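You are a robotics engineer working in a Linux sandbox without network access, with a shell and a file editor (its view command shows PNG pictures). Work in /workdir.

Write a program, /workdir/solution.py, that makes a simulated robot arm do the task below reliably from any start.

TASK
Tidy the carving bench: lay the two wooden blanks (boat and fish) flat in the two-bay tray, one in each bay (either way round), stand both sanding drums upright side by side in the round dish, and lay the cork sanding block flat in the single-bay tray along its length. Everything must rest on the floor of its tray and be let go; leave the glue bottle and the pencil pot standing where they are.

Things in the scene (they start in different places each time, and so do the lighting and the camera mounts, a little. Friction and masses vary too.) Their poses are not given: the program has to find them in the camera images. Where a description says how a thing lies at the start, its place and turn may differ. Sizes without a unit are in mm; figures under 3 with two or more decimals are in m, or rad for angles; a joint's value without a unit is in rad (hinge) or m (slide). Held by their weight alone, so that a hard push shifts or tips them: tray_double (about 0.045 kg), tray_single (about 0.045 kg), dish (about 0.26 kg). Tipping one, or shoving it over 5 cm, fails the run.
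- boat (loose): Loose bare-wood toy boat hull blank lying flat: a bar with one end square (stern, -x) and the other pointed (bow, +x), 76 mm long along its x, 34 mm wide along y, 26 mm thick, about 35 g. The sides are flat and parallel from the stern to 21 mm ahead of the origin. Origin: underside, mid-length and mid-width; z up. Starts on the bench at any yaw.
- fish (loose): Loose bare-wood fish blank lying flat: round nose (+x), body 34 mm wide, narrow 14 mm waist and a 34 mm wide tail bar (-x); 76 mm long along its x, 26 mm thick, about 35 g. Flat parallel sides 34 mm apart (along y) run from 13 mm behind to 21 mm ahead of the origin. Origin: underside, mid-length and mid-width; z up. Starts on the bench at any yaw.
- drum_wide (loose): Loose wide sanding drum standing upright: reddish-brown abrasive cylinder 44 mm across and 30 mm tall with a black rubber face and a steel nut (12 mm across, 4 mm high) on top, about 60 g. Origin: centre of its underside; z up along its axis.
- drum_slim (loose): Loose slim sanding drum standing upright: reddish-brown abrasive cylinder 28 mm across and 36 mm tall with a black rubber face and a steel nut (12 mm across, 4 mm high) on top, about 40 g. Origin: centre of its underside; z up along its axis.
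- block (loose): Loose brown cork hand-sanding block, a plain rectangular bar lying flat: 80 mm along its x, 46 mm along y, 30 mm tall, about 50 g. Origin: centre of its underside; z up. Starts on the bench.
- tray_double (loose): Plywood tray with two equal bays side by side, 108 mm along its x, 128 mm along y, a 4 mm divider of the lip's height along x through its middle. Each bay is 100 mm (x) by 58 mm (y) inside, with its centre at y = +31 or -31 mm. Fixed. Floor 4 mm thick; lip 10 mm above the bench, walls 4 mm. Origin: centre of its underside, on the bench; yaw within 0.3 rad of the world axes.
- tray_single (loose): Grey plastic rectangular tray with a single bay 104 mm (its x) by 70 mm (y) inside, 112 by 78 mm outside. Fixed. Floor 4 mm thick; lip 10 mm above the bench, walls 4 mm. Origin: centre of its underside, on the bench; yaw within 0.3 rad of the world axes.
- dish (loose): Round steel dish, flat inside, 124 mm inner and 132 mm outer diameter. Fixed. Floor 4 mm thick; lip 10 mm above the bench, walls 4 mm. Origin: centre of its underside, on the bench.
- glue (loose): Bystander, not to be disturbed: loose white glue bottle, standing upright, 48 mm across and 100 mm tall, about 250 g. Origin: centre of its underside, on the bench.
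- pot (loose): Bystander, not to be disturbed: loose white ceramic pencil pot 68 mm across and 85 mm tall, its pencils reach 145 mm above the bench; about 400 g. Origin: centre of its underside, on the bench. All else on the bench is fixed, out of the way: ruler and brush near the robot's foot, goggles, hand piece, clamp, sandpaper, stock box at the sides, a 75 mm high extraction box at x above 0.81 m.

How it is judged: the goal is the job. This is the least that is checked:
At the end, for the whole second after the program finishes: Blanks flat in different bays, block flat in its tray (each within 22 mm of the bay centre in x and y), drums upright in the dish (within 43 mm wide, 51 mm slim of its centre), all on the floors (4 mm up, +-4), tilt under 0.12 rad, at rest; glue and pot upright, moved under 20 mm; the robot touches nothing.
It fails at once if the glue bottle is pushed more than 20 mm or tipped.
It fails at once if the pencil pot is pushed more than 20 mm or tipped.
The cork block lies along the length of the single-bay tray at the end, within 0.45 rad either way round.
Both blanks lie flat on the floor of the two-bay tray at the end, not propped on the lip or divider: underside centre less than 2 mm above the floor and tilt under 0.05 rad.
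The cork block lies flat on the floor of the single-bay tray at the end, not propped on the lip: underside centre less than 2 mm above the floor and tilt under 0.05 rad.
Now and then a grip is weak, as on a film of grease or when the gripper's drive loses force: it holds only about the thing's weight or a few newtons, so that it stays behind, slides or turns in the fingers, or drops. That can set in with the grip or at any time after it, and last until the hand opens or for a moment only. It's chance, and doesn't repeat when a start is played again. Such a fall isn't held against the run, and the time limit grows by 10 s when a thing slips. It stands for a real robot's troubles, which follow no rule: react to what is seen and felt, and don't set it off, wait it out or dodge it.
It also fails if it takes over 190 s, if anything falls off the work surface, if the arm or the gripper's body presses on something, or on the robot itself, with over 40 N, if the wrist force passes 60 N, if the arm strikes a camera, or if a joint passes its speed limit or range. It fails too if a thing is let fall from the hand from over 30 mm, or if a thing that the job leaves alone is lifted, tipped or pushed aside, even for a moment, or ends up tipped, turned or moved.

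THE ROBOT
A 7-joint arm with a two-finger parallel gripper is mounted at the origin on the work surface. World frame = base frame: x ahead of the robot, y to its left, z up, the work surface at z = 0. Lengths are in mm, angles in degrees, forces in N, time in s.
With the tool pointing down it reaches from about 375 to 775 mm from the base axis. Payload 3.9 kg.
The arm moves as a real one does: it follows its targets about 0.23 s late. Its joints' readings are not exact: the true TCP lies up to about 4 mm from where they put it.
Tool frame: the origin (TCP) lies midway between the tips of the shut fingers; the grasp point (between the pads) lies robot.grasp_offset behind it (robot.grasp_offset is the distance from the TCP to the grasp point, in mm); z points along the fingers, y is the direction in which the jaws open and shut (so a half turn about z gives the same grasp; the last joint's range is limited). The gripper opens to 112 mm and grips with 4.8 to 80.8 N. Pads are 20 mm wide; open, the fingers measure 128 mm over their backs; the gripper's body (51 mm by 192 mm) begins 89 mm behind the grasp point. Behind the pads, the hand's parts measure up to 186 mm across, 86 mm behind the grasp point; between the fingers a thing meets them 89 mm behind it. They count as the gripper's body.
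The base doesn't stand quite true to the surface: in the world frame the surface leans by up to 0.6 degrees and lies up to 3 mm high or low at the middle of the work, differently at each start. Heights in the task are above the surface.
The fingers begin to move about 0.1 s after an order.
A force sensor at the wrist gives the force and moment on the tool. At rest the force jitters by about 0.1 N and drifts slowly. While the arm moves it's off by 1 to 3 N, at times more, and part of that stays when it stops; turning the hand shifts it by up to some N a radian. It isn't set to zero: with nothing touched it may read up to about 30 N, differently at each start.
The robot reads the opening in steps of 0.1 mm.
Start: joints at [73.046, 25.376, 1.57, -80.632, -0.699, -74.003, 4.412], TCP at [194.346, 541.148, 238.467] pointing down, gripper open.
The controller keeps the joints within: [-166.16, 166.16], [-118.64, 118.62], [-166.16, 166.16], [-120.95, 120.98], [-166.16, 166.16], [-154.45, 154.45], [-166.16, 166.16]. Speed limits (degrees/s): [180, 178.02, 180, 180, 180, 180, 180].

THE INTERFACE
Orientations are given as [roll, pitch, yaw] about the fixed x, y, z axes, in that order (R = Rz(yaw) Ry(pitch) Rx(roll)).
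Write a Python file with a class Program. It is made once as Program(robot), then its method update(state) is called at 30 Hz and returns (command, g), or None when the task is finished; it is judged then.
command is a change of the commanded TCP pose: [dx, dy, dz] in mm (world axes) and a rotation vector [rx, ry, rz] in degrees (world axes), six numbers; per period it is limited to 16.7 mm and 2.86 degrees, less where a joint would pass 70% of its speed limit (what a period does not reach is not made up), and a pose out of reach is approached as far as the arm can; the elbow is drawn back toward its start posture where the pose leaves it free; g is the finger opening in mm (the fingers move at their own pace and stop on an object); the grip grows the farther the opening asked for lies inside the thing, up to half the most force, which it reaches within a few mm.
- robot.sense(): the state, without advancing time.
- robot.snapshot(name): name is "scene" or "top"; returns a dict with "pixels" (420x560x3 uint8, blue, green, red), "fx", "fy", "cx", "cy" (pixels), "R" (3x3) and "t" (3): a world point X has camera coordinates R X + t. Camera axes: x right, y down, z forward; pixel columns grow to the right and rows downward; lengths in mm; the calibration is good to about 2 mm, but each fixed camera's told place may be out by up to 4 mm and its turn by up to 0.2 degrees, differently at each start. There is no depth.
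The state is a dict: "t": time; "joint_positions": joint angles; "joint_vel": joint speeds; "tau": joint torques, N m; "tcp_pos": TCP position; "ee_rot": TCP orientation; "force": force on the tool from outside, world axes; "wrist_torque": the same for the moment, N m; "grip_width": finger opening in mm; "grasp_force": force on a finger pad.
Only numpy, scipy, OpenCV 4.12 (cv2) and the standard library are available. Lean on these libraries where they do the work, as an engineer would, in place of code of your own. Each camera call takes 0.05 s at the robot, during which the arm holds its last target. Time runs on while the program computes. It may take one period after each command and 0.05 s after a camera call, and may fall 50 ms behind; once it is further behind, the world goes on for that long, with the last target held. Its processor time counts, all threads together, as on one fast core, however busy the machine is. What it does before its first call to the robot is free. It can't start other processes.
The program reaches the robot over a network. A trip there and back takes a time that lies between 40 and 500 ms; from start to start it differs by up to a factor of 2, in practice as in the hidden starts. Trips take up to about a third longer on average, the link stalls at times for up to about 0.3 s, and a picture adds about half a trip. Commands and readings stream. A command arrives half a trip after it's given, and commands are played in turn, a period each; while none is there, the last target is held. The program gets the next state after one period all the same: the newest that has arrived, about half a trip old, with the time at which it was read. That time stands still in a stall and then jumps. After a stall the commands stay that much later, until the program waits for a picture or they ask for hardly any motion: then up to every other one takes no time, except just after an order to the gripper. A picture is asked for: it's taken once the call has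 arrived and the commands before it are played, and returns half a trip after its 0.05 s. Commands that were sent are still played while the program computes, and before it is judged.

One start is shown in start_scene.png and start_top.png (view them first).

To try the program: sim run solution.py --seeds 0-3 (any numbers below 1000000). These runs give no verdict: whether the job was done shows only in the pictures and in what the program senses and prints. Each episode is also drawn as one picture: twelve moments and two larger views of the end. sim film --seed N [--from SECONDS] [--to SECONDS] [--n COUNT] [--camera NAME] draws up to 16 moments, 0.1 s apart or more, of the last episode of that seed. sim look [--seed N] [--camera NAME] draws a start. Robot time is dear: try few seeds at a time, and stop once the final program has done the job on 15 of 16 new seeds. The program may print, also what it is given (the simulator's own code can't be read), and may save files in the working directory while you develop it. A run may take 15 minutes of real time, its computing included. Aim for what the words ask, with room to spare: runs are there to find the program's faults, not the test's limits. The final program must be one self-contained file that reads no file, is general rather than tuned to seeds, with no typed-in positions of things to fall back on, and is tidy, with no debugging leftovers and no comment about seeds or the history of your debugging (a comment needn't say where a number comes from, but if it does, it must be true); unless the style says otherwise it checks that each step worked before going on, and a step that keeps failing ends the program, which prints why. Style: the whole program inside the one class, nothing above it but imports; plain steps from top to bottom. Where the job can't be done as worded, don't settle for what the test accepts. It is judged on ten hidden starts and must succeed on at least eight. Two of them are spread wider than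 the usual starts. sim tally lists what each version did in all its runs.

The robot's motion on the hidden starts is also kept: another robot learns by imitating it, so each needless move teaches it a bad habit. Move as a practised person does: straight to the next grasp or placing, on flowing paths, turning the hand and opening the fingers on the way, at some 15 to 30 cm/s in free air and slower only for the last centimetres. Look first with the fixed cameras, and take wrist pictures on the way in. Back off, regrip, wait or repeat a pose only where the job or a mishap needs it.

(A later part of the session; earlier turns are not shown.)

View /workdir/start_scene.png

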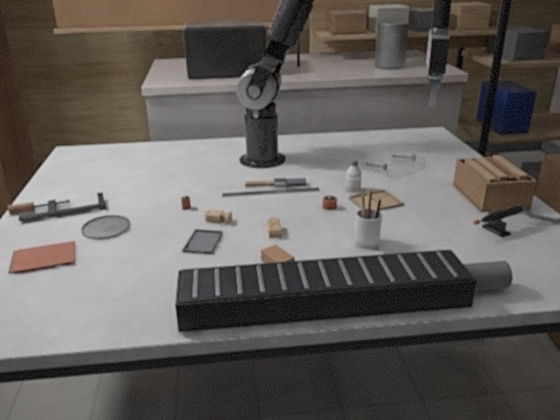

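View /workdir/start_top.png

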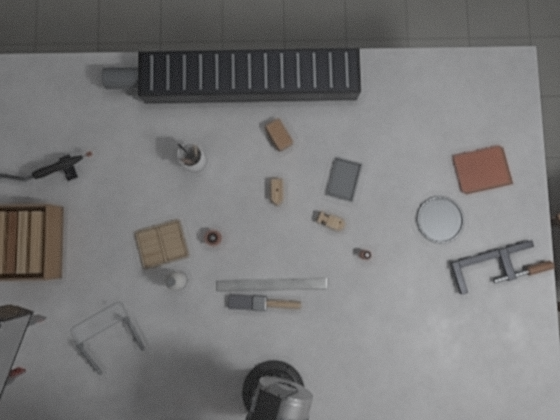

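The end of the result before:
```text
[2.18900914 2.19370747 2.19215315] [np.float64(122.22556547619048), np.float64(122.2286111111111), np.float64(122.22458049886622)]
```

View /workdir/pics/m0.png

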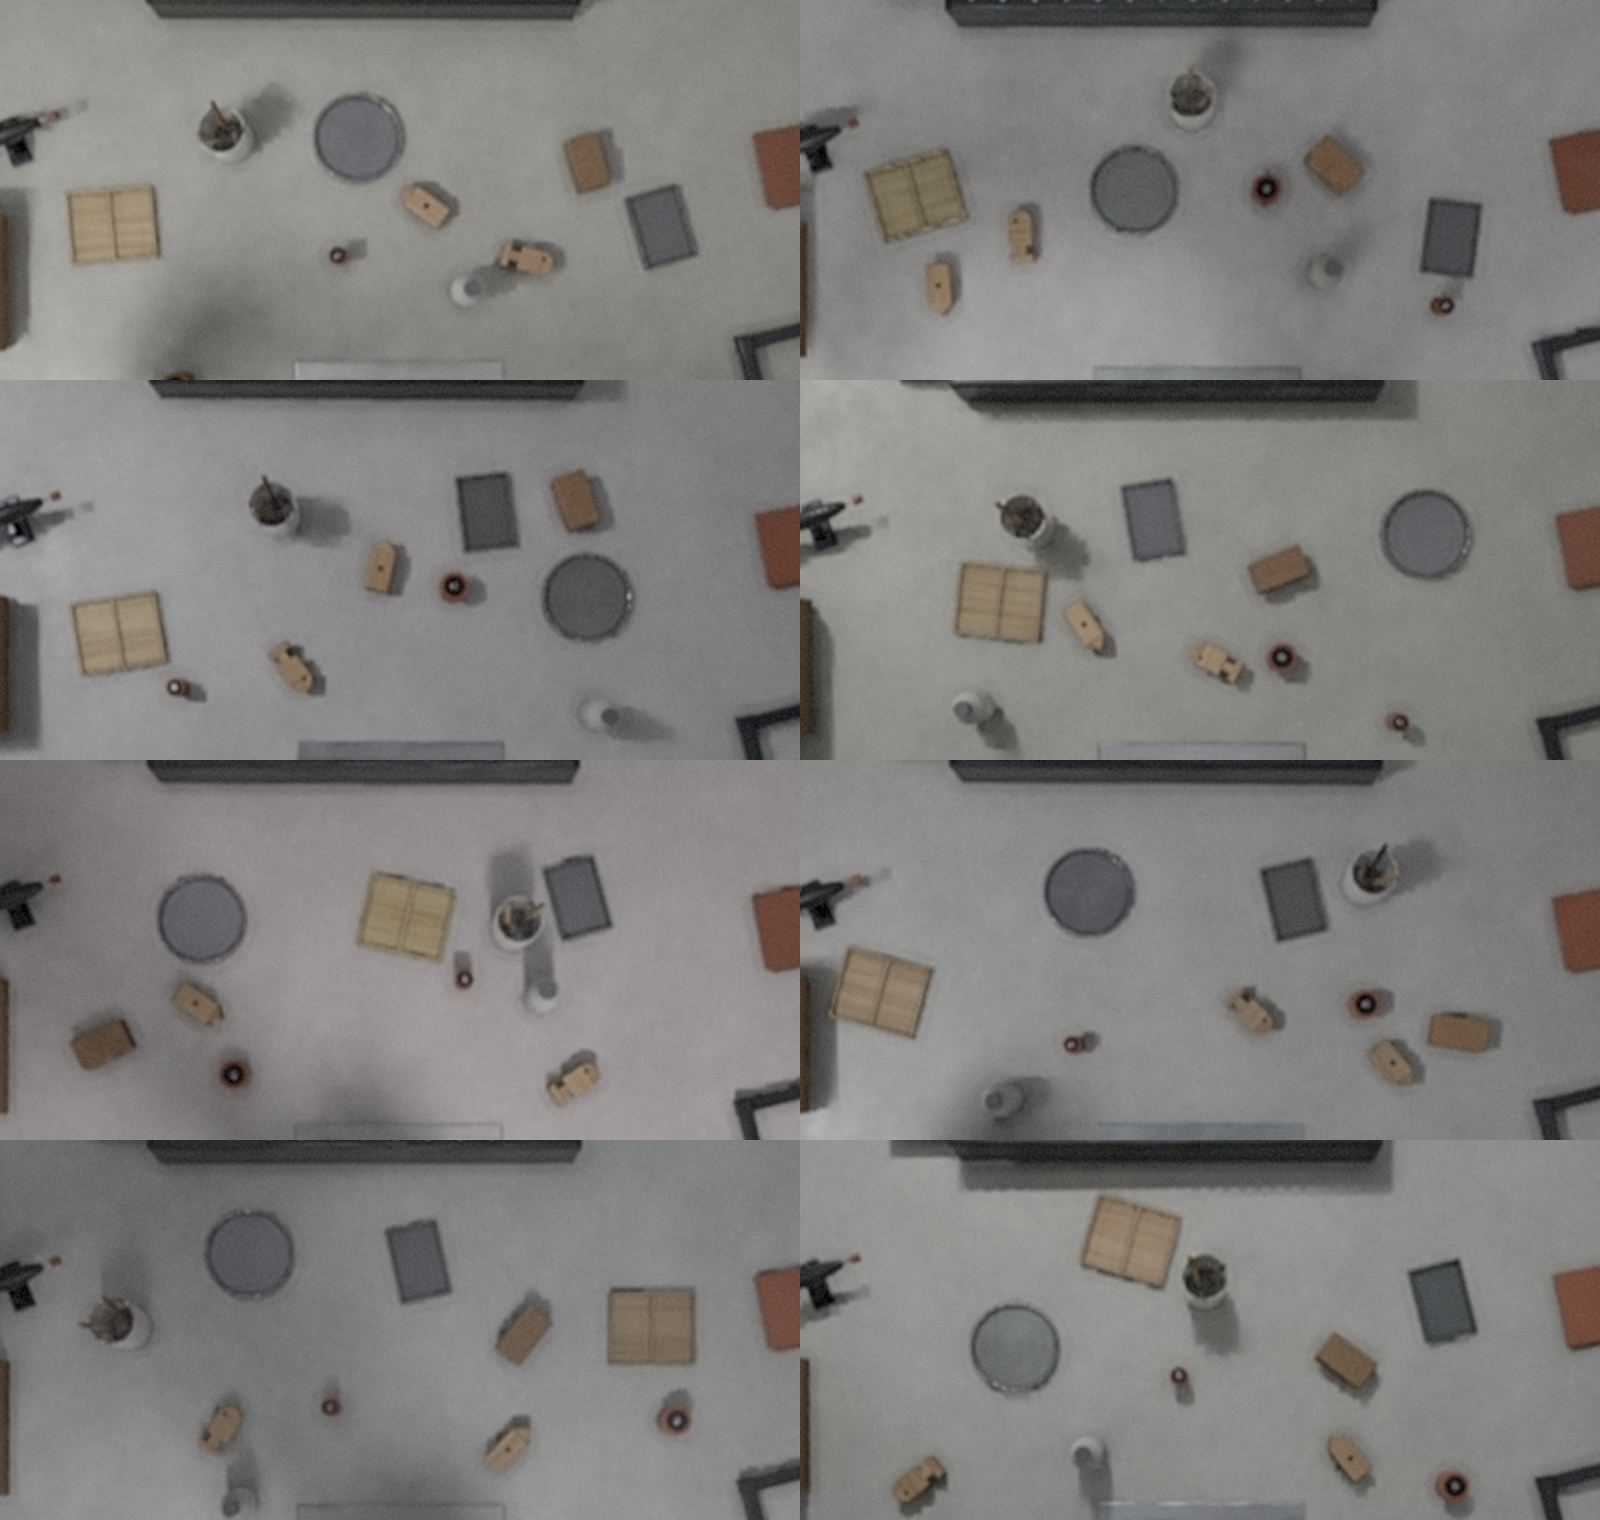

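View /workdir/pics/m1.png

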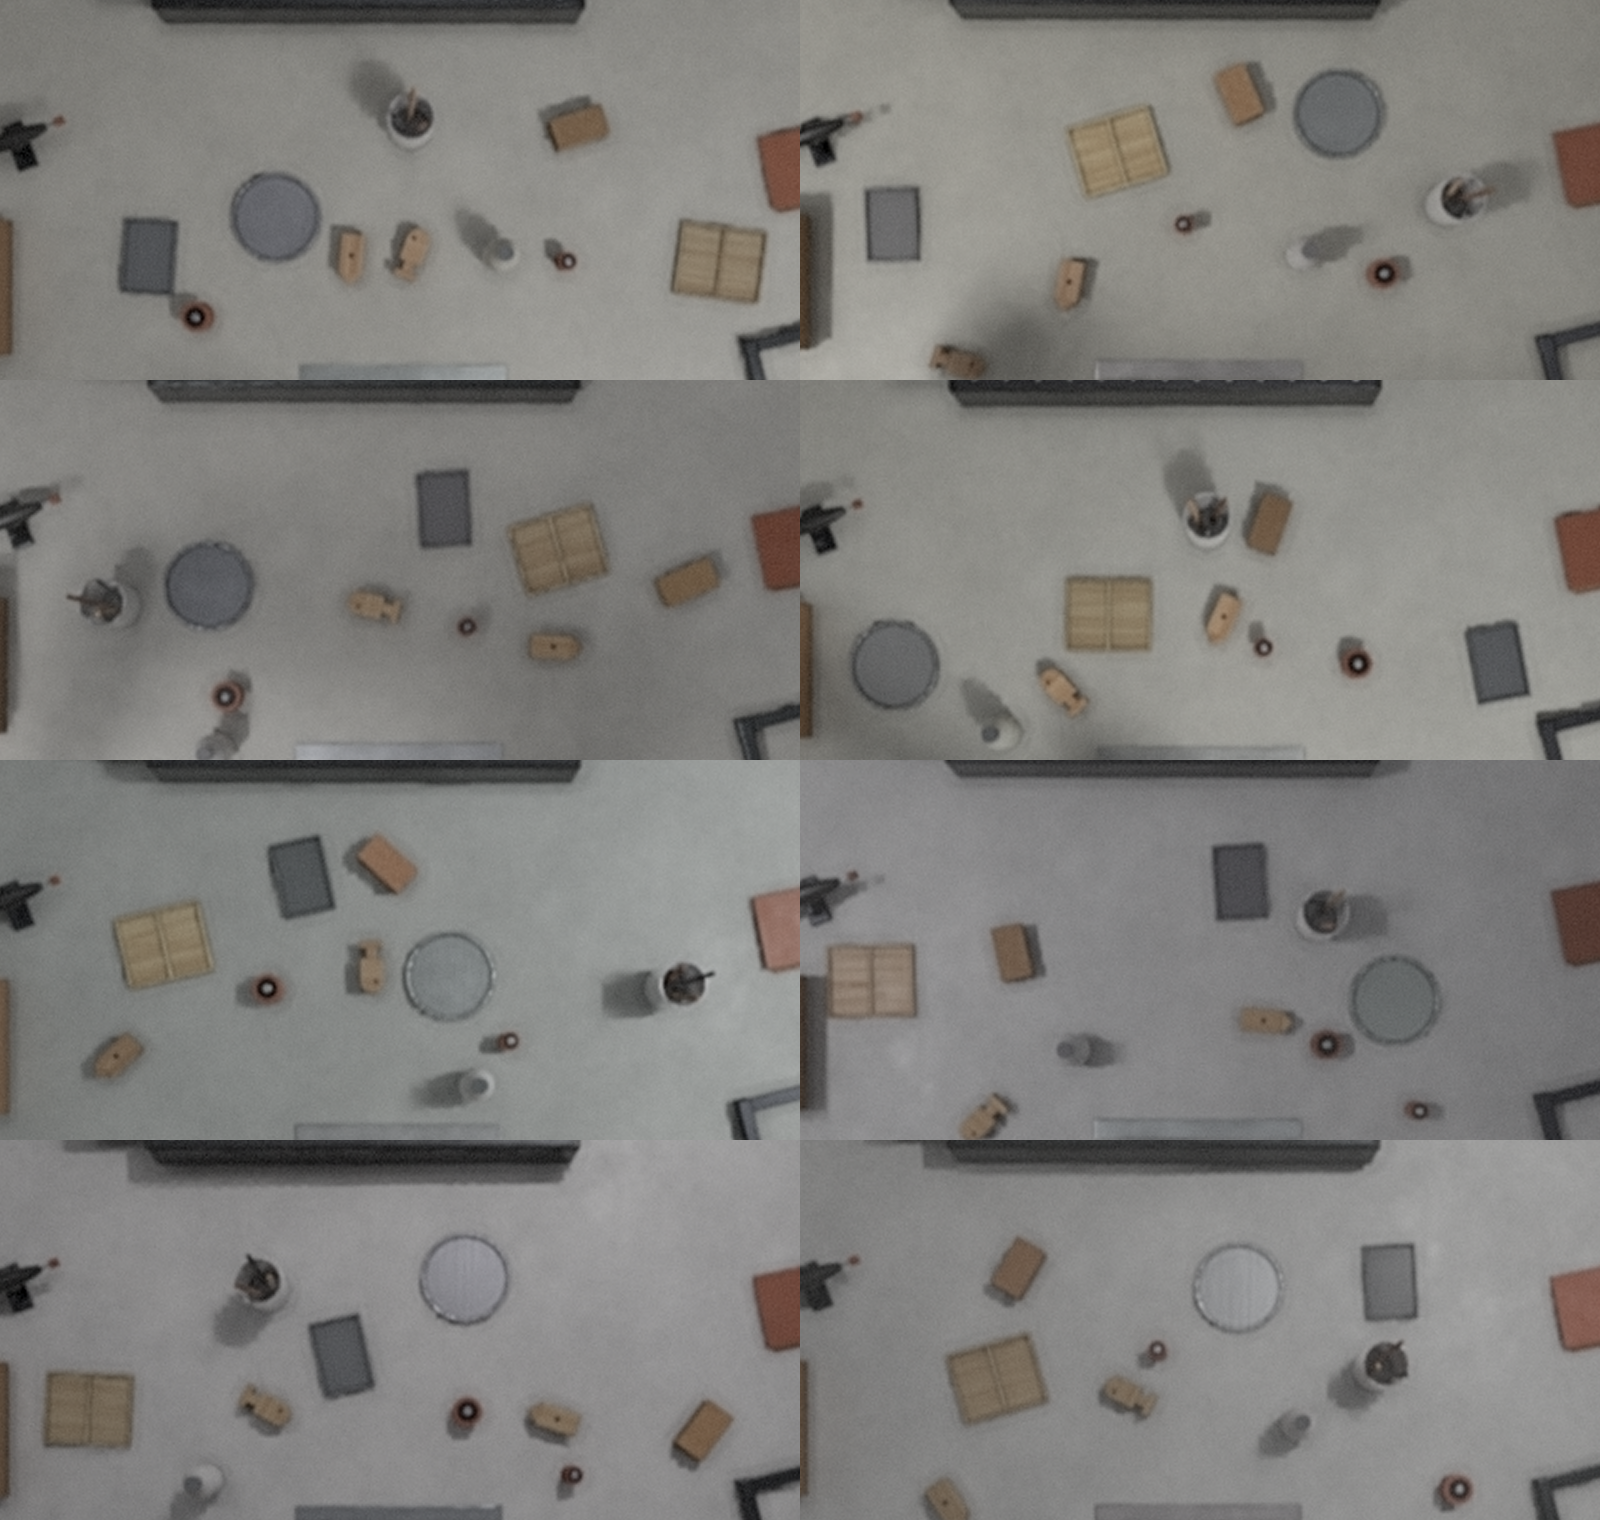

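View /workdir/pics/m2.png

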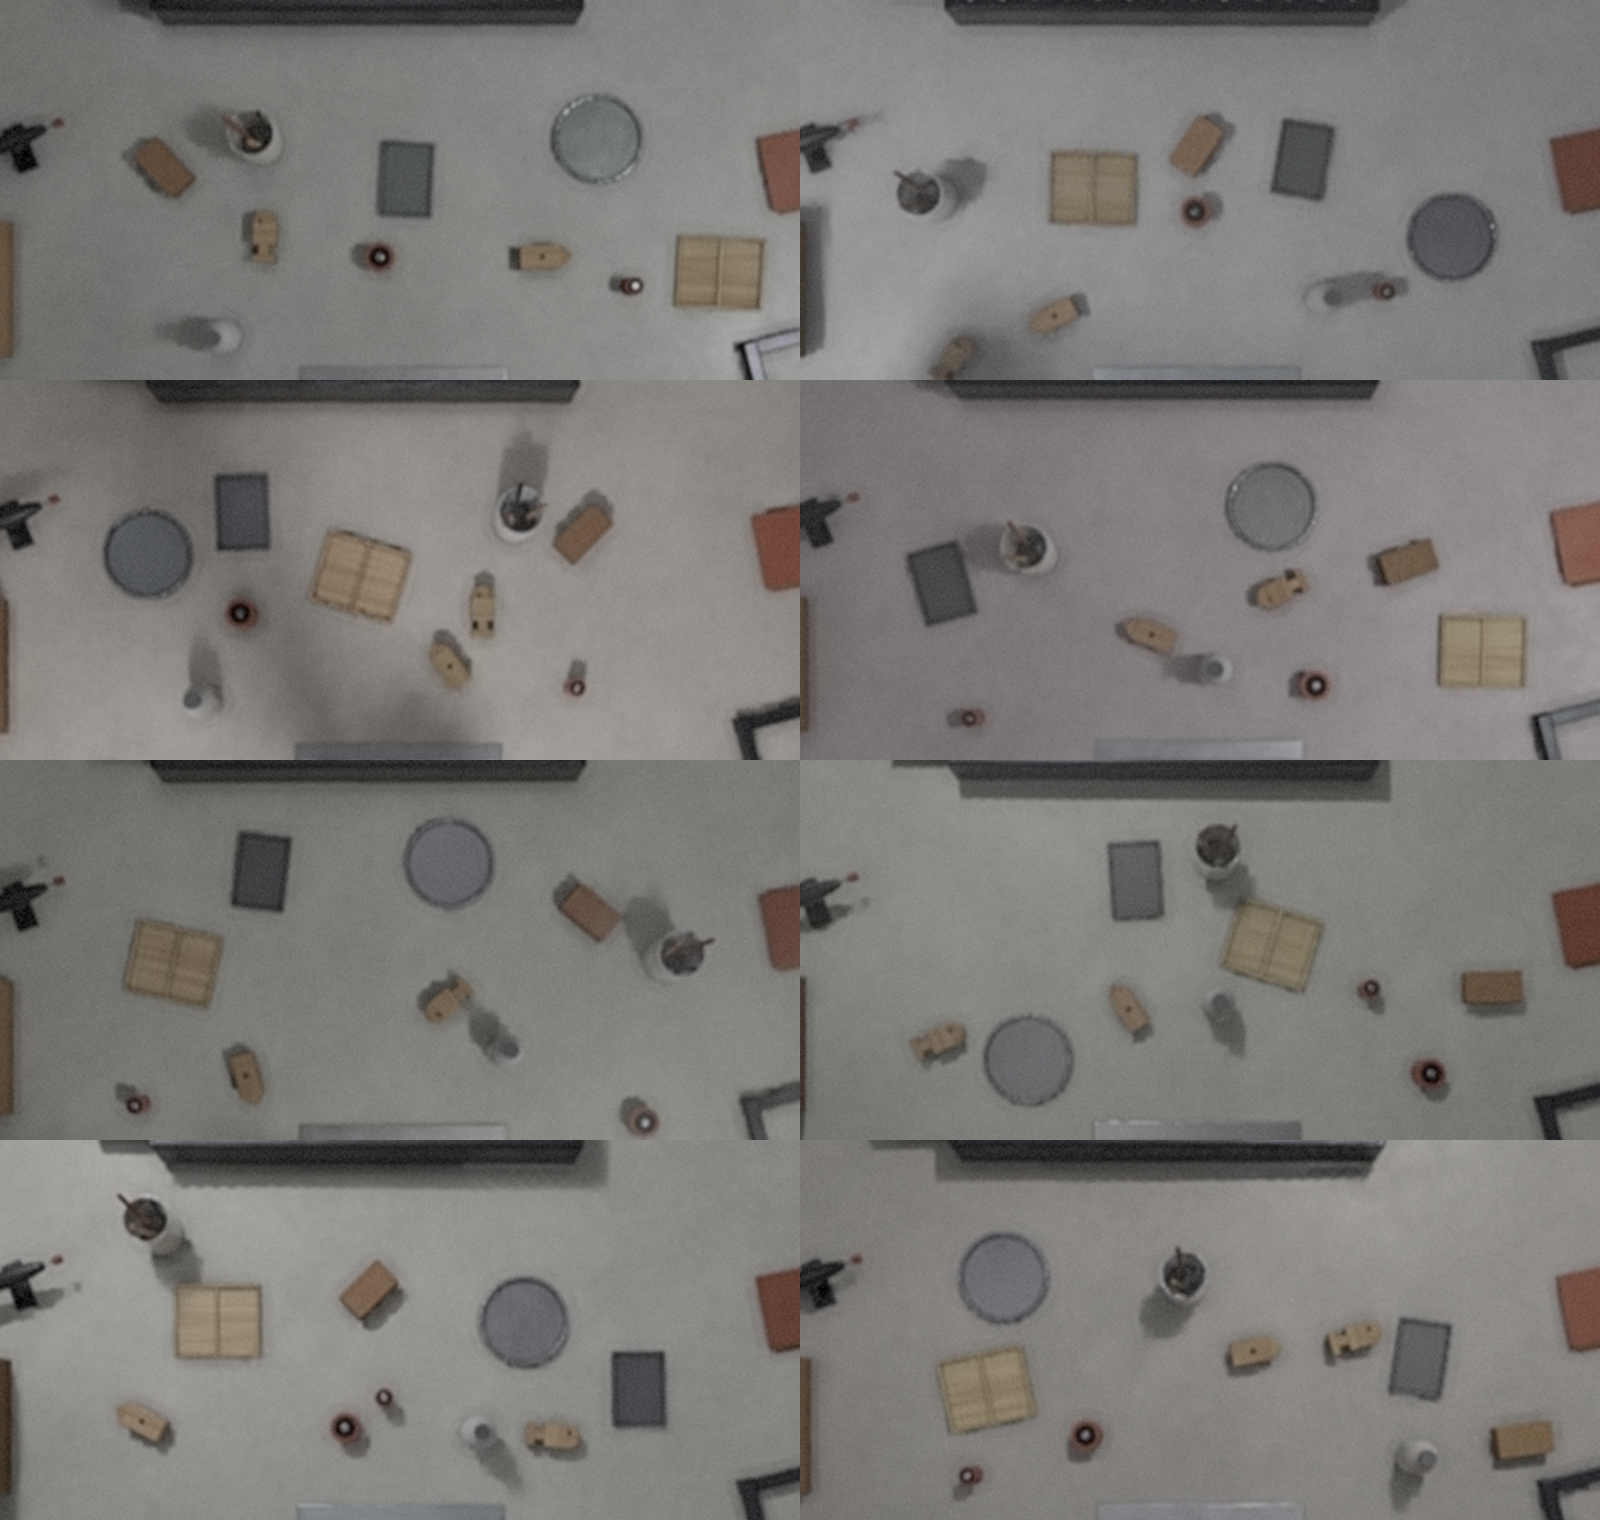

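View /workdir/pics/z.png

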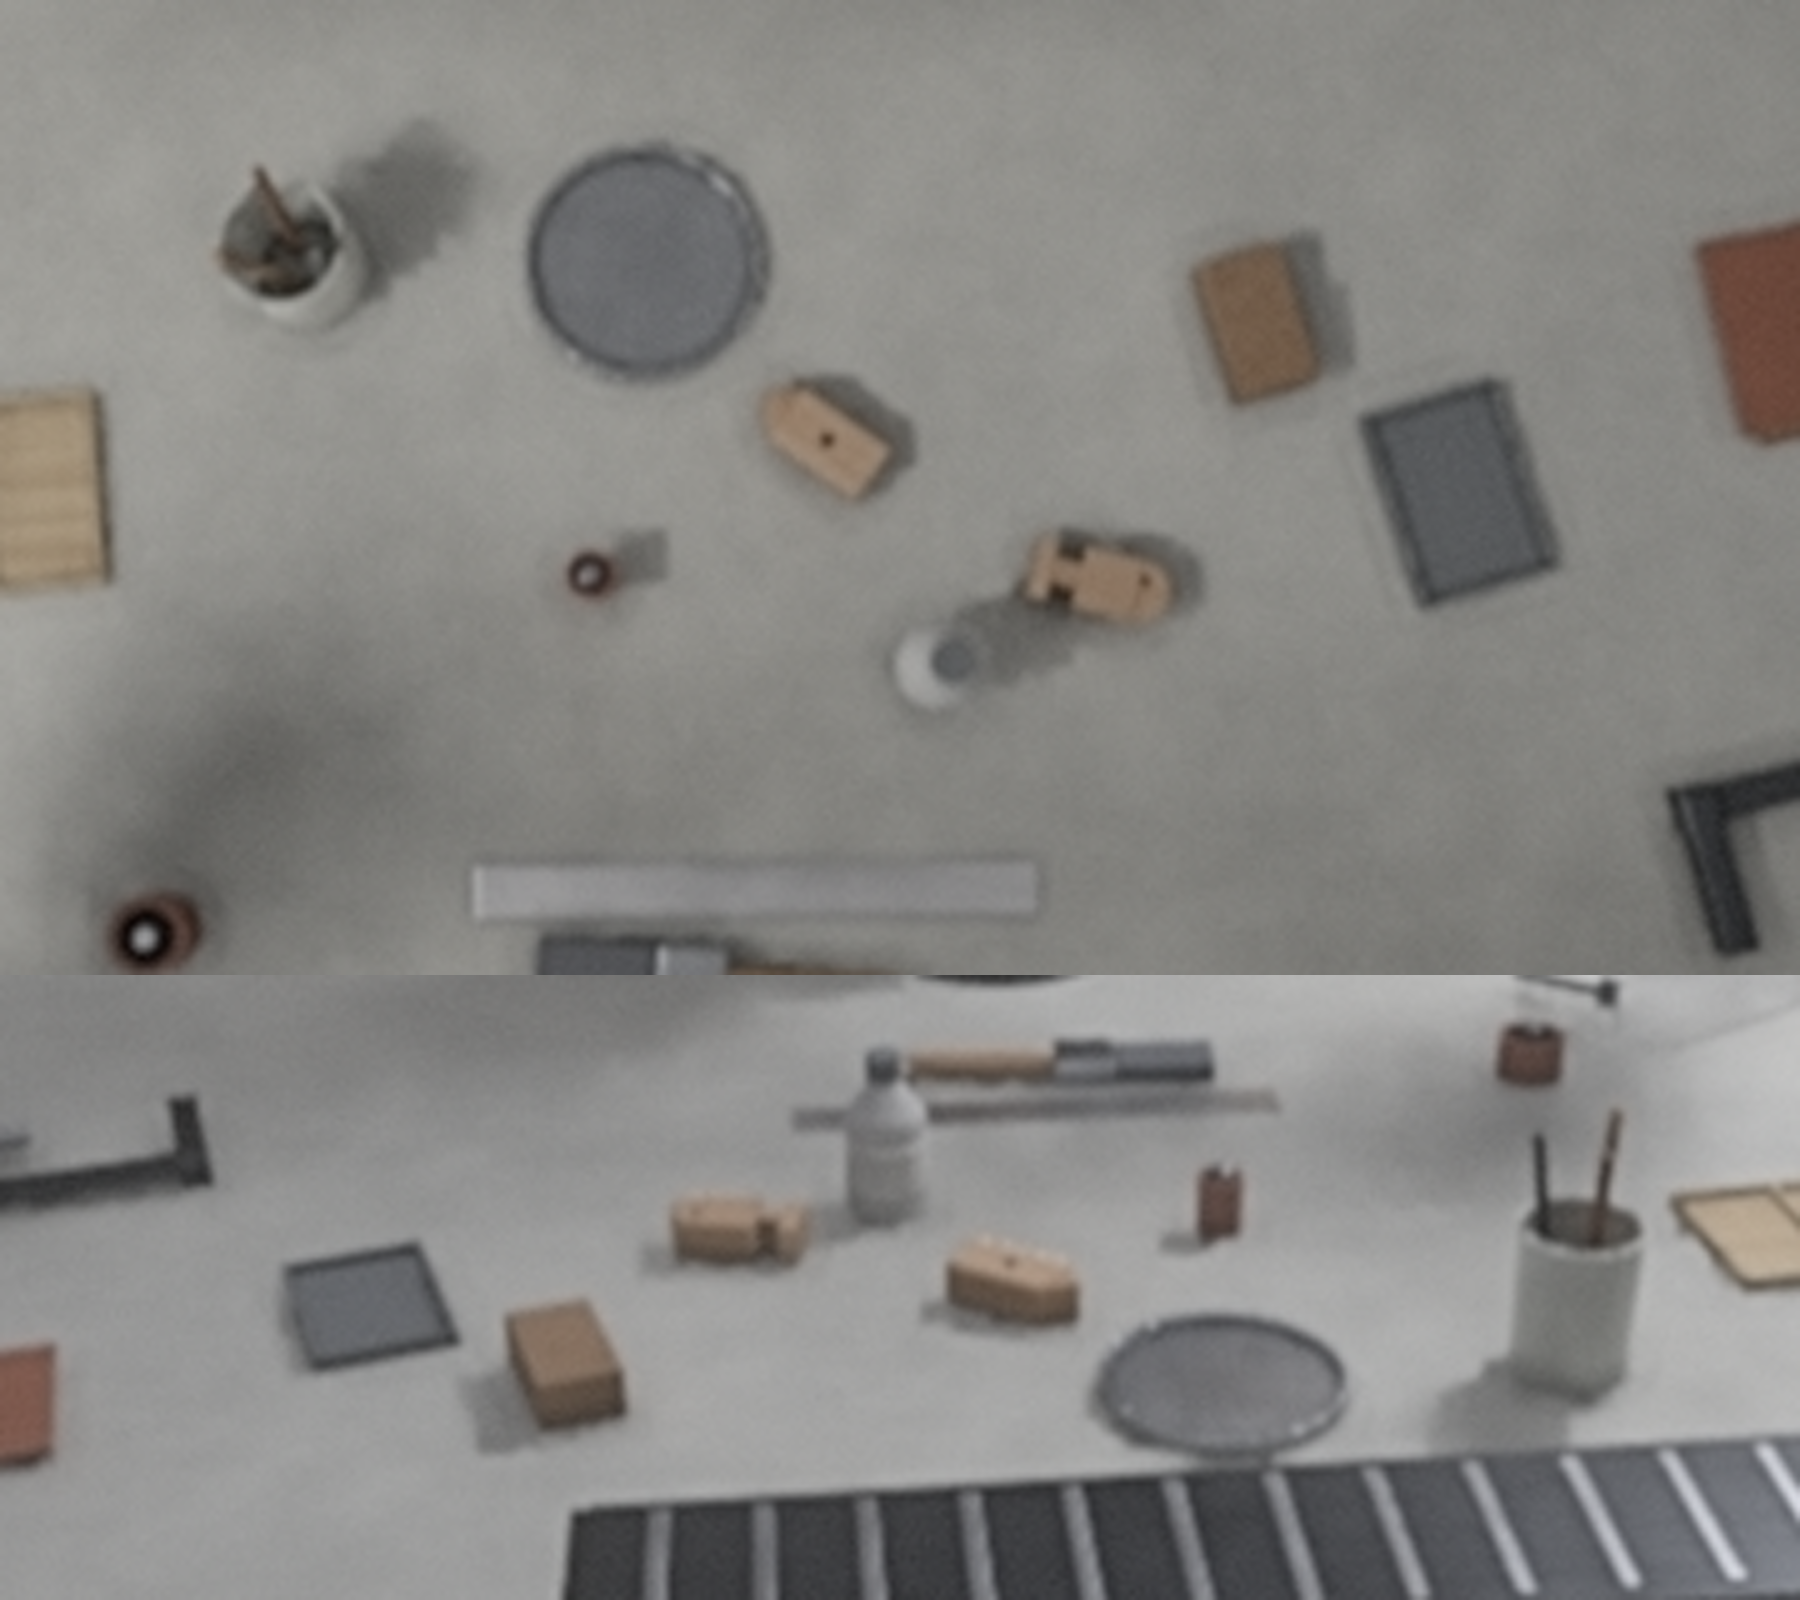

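```bash
cd /workdir; python3 - <<'E'
import numpy as np,cv2,pickle
o=[]
for s in (4,6,7,10,11,15,21,22):
    d=pickle.load(open(f'data/s{s}.pkl','rb')); o.append(cv2.resize(d['scene'][0]['pixels'][145:285,70:470],None,fx=2.4,fy=2.4,interpolation=cv2.INTER_CUBIC))
    print([(-c[0]['R'].T@c[0]['t']).round() for c in (d['top'],d['scene'])])
m=np.vstack([np.hstack(o[i:i+2]) for i in range(0,8,2)])
cv2.imwrite('pics/m0.png',m)
E
cat > dev/mv.py <<'E'
import numpy as np,pickle
from scipy.spatial.transform import Rotation as Ro
class Program:
    def __init__(s,r): s.r=r; s.g=s.run(); s.log=[]; s.pics=[]
    def update(s,st):
        s.st=st; c=next(s.g,None); s.log.append((st,c))
        if c is None: pickle.dump((s.log,s.pics),open('/workdir/data/mv.pkl','wb'))
        return c
    def go(s,d,rv,n,g):
        u=np.linspace(0,1,n+1); u=np.diff(u*u*(3-2*u))
        for k in u: yield list(np.r_[d,rv]*k),g
        for k in range(25): yield [0]*6,g
        s.pics.append((s.st,s.r.snapshot('top'),s.r.snapshot('scene')))
    def run(s):
        yield from s.go([400,-541,-30],[0,0,-70],80,60)
        yield from s.go([130,0,0],[0,-40,0],50,20)
        yield from s.go([-270,0,0],[0,80,0],70,112)
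        yield from s.go([200,0,0],[0,0,0],50,112)
        yield from s.go([-200,0,0],[0,-40,0],50,112)
        yield from s.go([-130,-330,0],[0,0,80],70,0)
E
sim run dev/mv.py --seeds 0; python3 - <<'E'
import numpy as np,cv2,pickle
np.set_printoptions(precision=1,suppress=True,linewidth=200)
log,p=pickle.load(open('data/mv.pkl','rb'))
c=log[0][0]['tcp_pos'].copy()
for i,(st,cm) in enumerate(log[:-1]):
    c+=cm[0][:3]
    if i<125 and i%3==0: print(i,round(st['t'],2),c,st['tcp_pos'],st['force'],st['grip_width'])
for st,a,b in p: print(st['tcp_pos'],st['ee_rot'],st['joint_positions'],st['force'],st['grip_width'],st['grasp_force'])
cv2.imwrite('pics/z.png',np.vstack([np.hstack([q[k]['pixels'] for q in p[j:j+3]]) for j in (0,3) for k in (1,2)]))
E
```

View /workdir/pics/m0.png

View /workdir/pics/z.png

```text
[array([ 390.,  -15., 1303.]), array([1819., -138.,  706.])]
[array([ 428.,  -22., 1291.]), array([1806., -164.,  709.])]
[array([ 374.,  -23., 1280.]), array([1789., -176.,  693.])]
[array([ 426.,  -16., 1307.]), array([1807., -153.,  700.])]
[array([ 383.,   -8., 1303.]), array([1791., -135.,  713.])]
[array([ 384.,  -10., 1297.]), array([1800., -184.,  695.])]
[array([ 423.,   18., 1286.]), array([1807., -170.,  714.])]
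[array([ 391.,  -12., 1271.]), array([1815., -137.,  713.])]
seed 0: ran (23.22 s)
  peaks (forces smoothed over 0.04 s; joint_speed as a share of its limit): {'wrist_N': 1.57, 'joint_speed': 0.67}
seed 0 drawn, picture: /workdir/pics/film_25_0.png
1 run
0 0.0 [194.4 540.6 237.8] [194.2 540.8 237.8] [ 2.8  5.2 -8.6] 112.11
3 0.0 [197.1 536.9 237.6] [194.2 540.8 237.8] [ 2.8  5.2 -8.6] 112.11
6 0.1 [202.8 529.1 237.2] [194.2 540.8 237.8] [ 2.8  5.1 -8.6] 112.11
9 0.2 [211.4 517.6 236.5] [194.2 540.8 237.8] [ 2.7  5.1 -8.8] 112.11
12 0.27 [222.4 502.6 235.7] [194.2 540.8 237.8] [ 2.8  5.1 -8.6] 109.38300000000001
15 0.38 [235.8 484.6 234.7] [194.  540.3 237.4] [ 2.1  6.8 -7.8] 97.566
18 0.47 [251.1 463.8 233.6] [196.8 535.6 236.1] [ 2.6  5.4 -9.5] 85.244
21 0.6 [268.3 440.6 232.3] [205.2 525.3 236.2] [ 1.7  5.5 -8.9] 69.589
24 0.68 [286.9 415.4 230.9] [212.8 515.7 236.3] [ 0.7  6.3 -8.5] 61.913000000000004
27 0.8 [306.9 388.4 229.4] [226.3 498.4 235.9] [ 1.9  6.  -9.5] 60.196
30 0.88 [327.8 360.1 227.8] [237.8 483.4 235.4] [ 1.5  4.8 -9.4] 59.994
33 0.96 [349.5 330.7 226.2] [249.1 468.5 234.7] [ 1.5  4.4 -9.1] 59.994
36 1.11 [371.7 300.7 224.5] [273.9 435.7 233. ] [ 2.9  6.2 -9. ] 59.994
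39 1.2 [394.2 270.3 222.8] [290.8 413.2 231.7] [ 4.1  6.8 -9.3] 59.994
42 1.28 [416.6 240.  221.1] [307.1 391.3 230.6] [ 1.3  5.6 -8.2] 59.994
45 1.38 [438.8 209.9 219.5] [326.  366.  229.2] [  2.7   7.2 -10.4] 59.994
48 1.49 [460.5 180.6 217.9] [350.9 332.4 227.4] [ 3.8  6.2 -8.4] 59.994
51 1.57 [481.5 152.3 216.3] [367.3 310.3 226.4] [ 2.1  5.4 -8.8] 59.994
54 1.68 [501.4 125.3 214.8] [392.9 275.3 226.8] [ 3.   4.9 -8.7] 59.994
57 1.77 [520.1 100.1 213.4] [409.4 248.9 225.1] [  2.4   7.1 -10.1] 59.994
60 1.89 [537.2  76.9 212.1] [436.4 211.8 222.9] [ 5.   5.  -8.4] 59.994
63 2.01 [552.6  56.1 211. ] [462.4 178.6 221.1] [ 4.5  3.7 -8.6] 59.994
66 2.08 [565.9  38.1 209.9] [477.7 158.6 220.1] [ 3.3  4.5 -8.9] 59.994
69 2.19 [577.   23.1 209.1] [497.6 131.1 218.7] [ 2.6  4.9 -8.9] 59.994
72 2.3 [585.5  11.5 208.5] [517.  104.5 217.4] [ 3.5  6.1 -7.7] 59.994
75 2.39 [591.3   3.8 208. ] [532.4  82.5 216.5] [ 3.   3.7 -9.4] 59.994
78 2.49 [594.    0.1 207.8] [547.7  59.  215.8] [ 2.4  4.1 -9.5] 59.994
81 2.57 [594.2  -0.2 207.8] [557.8  43.6 215.2] [ 3.9  3.7 -8.1] 59.994
84 2.67 [594.2  -0.2 207.8] [570.3  25.9 214.2] [ 4.2  4.6 -9.2] 59.994
87 2.78 [594.2  -0.2 207.8] [580.1  12.4 213.3] [  4.9   4.1 -10.1] 59.994
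90 2.89 [594.2  -0.2 207.8] [587.1   5.5 212. ] [ 3.9  3.1 -8.2] 59.994
93 2.97 [594.2  -0.2 207.8] [590.2   3.3 210.7] [ 4.2  4.6 -8.2] 59.994
96 3.1 [594.2  -0.2 207.8] [592.8   1.4 209.3] [ 4.3  4.9 -8.8] 59.994
99 3.17 [594.2  -0.2 207.8] [593.4   1.1 208.9] [ 3.7  4.3 -9.1] 59.994
102 3.29 [594.2  -0.2 207.8] [594.1   0.8 208. ] [ 3.7  4.4 -8.8] 59.994
105 3.35 [594.3  -0.2 207.8] [594.4   0.7 207.6] [ 3.5  4.1 -8.6] 59.994
108 4.24 [596.5  -0.2 207.8] [594.1   0.2 208.5] [ 3.5  4.5 -8.6] 59.994
111 4.33 [601.1  -0.2 207.8] [594.2   0.2 208.5] [ 3.5  4.5 -8.9] 59.994
114 4.42 [607.7  -0.2 207.8] [594.2   0.2 208.5] [ 3.5  4.6 -8.9] 59.994
117 4.55 [616.   -0.2 207.8] [594.8   0.1 208.4] [ 3.7  4.7 -8.9] 52.318000000000005
120 4.65 [625.6  -0.2 207.8] [596.4   0.2 208.2] [ 3.6  4.3 -9. ] 40.4
123 4.73 [636.2  -0.2 207.8] [599.    0.1 208.1] [ 3.7  4.1 -8.2] 29.997
[594.4   0.7 207.6] [-180.     0.1    0.3] [ 11.3  32.  -12.3 -76.8   6.9 -72.   -1.6] [ 3.5  4.1 -8.6] 59.994 0.0
[724.4   0.3 209.1] [179.8 -40.    0.4] [  11.7   25.4   -9.8 -100.4    5.4  -14.6   -0.6] [ 3.4  4.4 -7.9] 19.998 0.0
[454.8   0.1 208.5] [-179.8   39.9    0.3] [   1.5   42.4    3.4  -68.4    0.8 -109.     4.5] [ 3.4  4.3 -9.3] 112.009 0.0
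[611.4  -2.6 199.6] [-179.9   41.5    1. ] [  -9.6   71.2   84.2  -17.4  -69.4 -147.1   13.5] [ 3.   4.3 -9.4] 112.009 0.0
[408.5  -3.8 195.9] [179.3   2.2   0.8] [ -25.9    5.2   35.2 -115.2   -3.7  -62.9   10.2] [ 3.5  4.3 -8.4] 112.009 0.0
[ 282.5 -332.7  198.9] [179.3   1.6  80.8] [ -42.2   10.8   -1.9 -107.8   -0.7  -59.9 -124.5] [ 2.2  5.4 -8.7] 0.505 0.0
```

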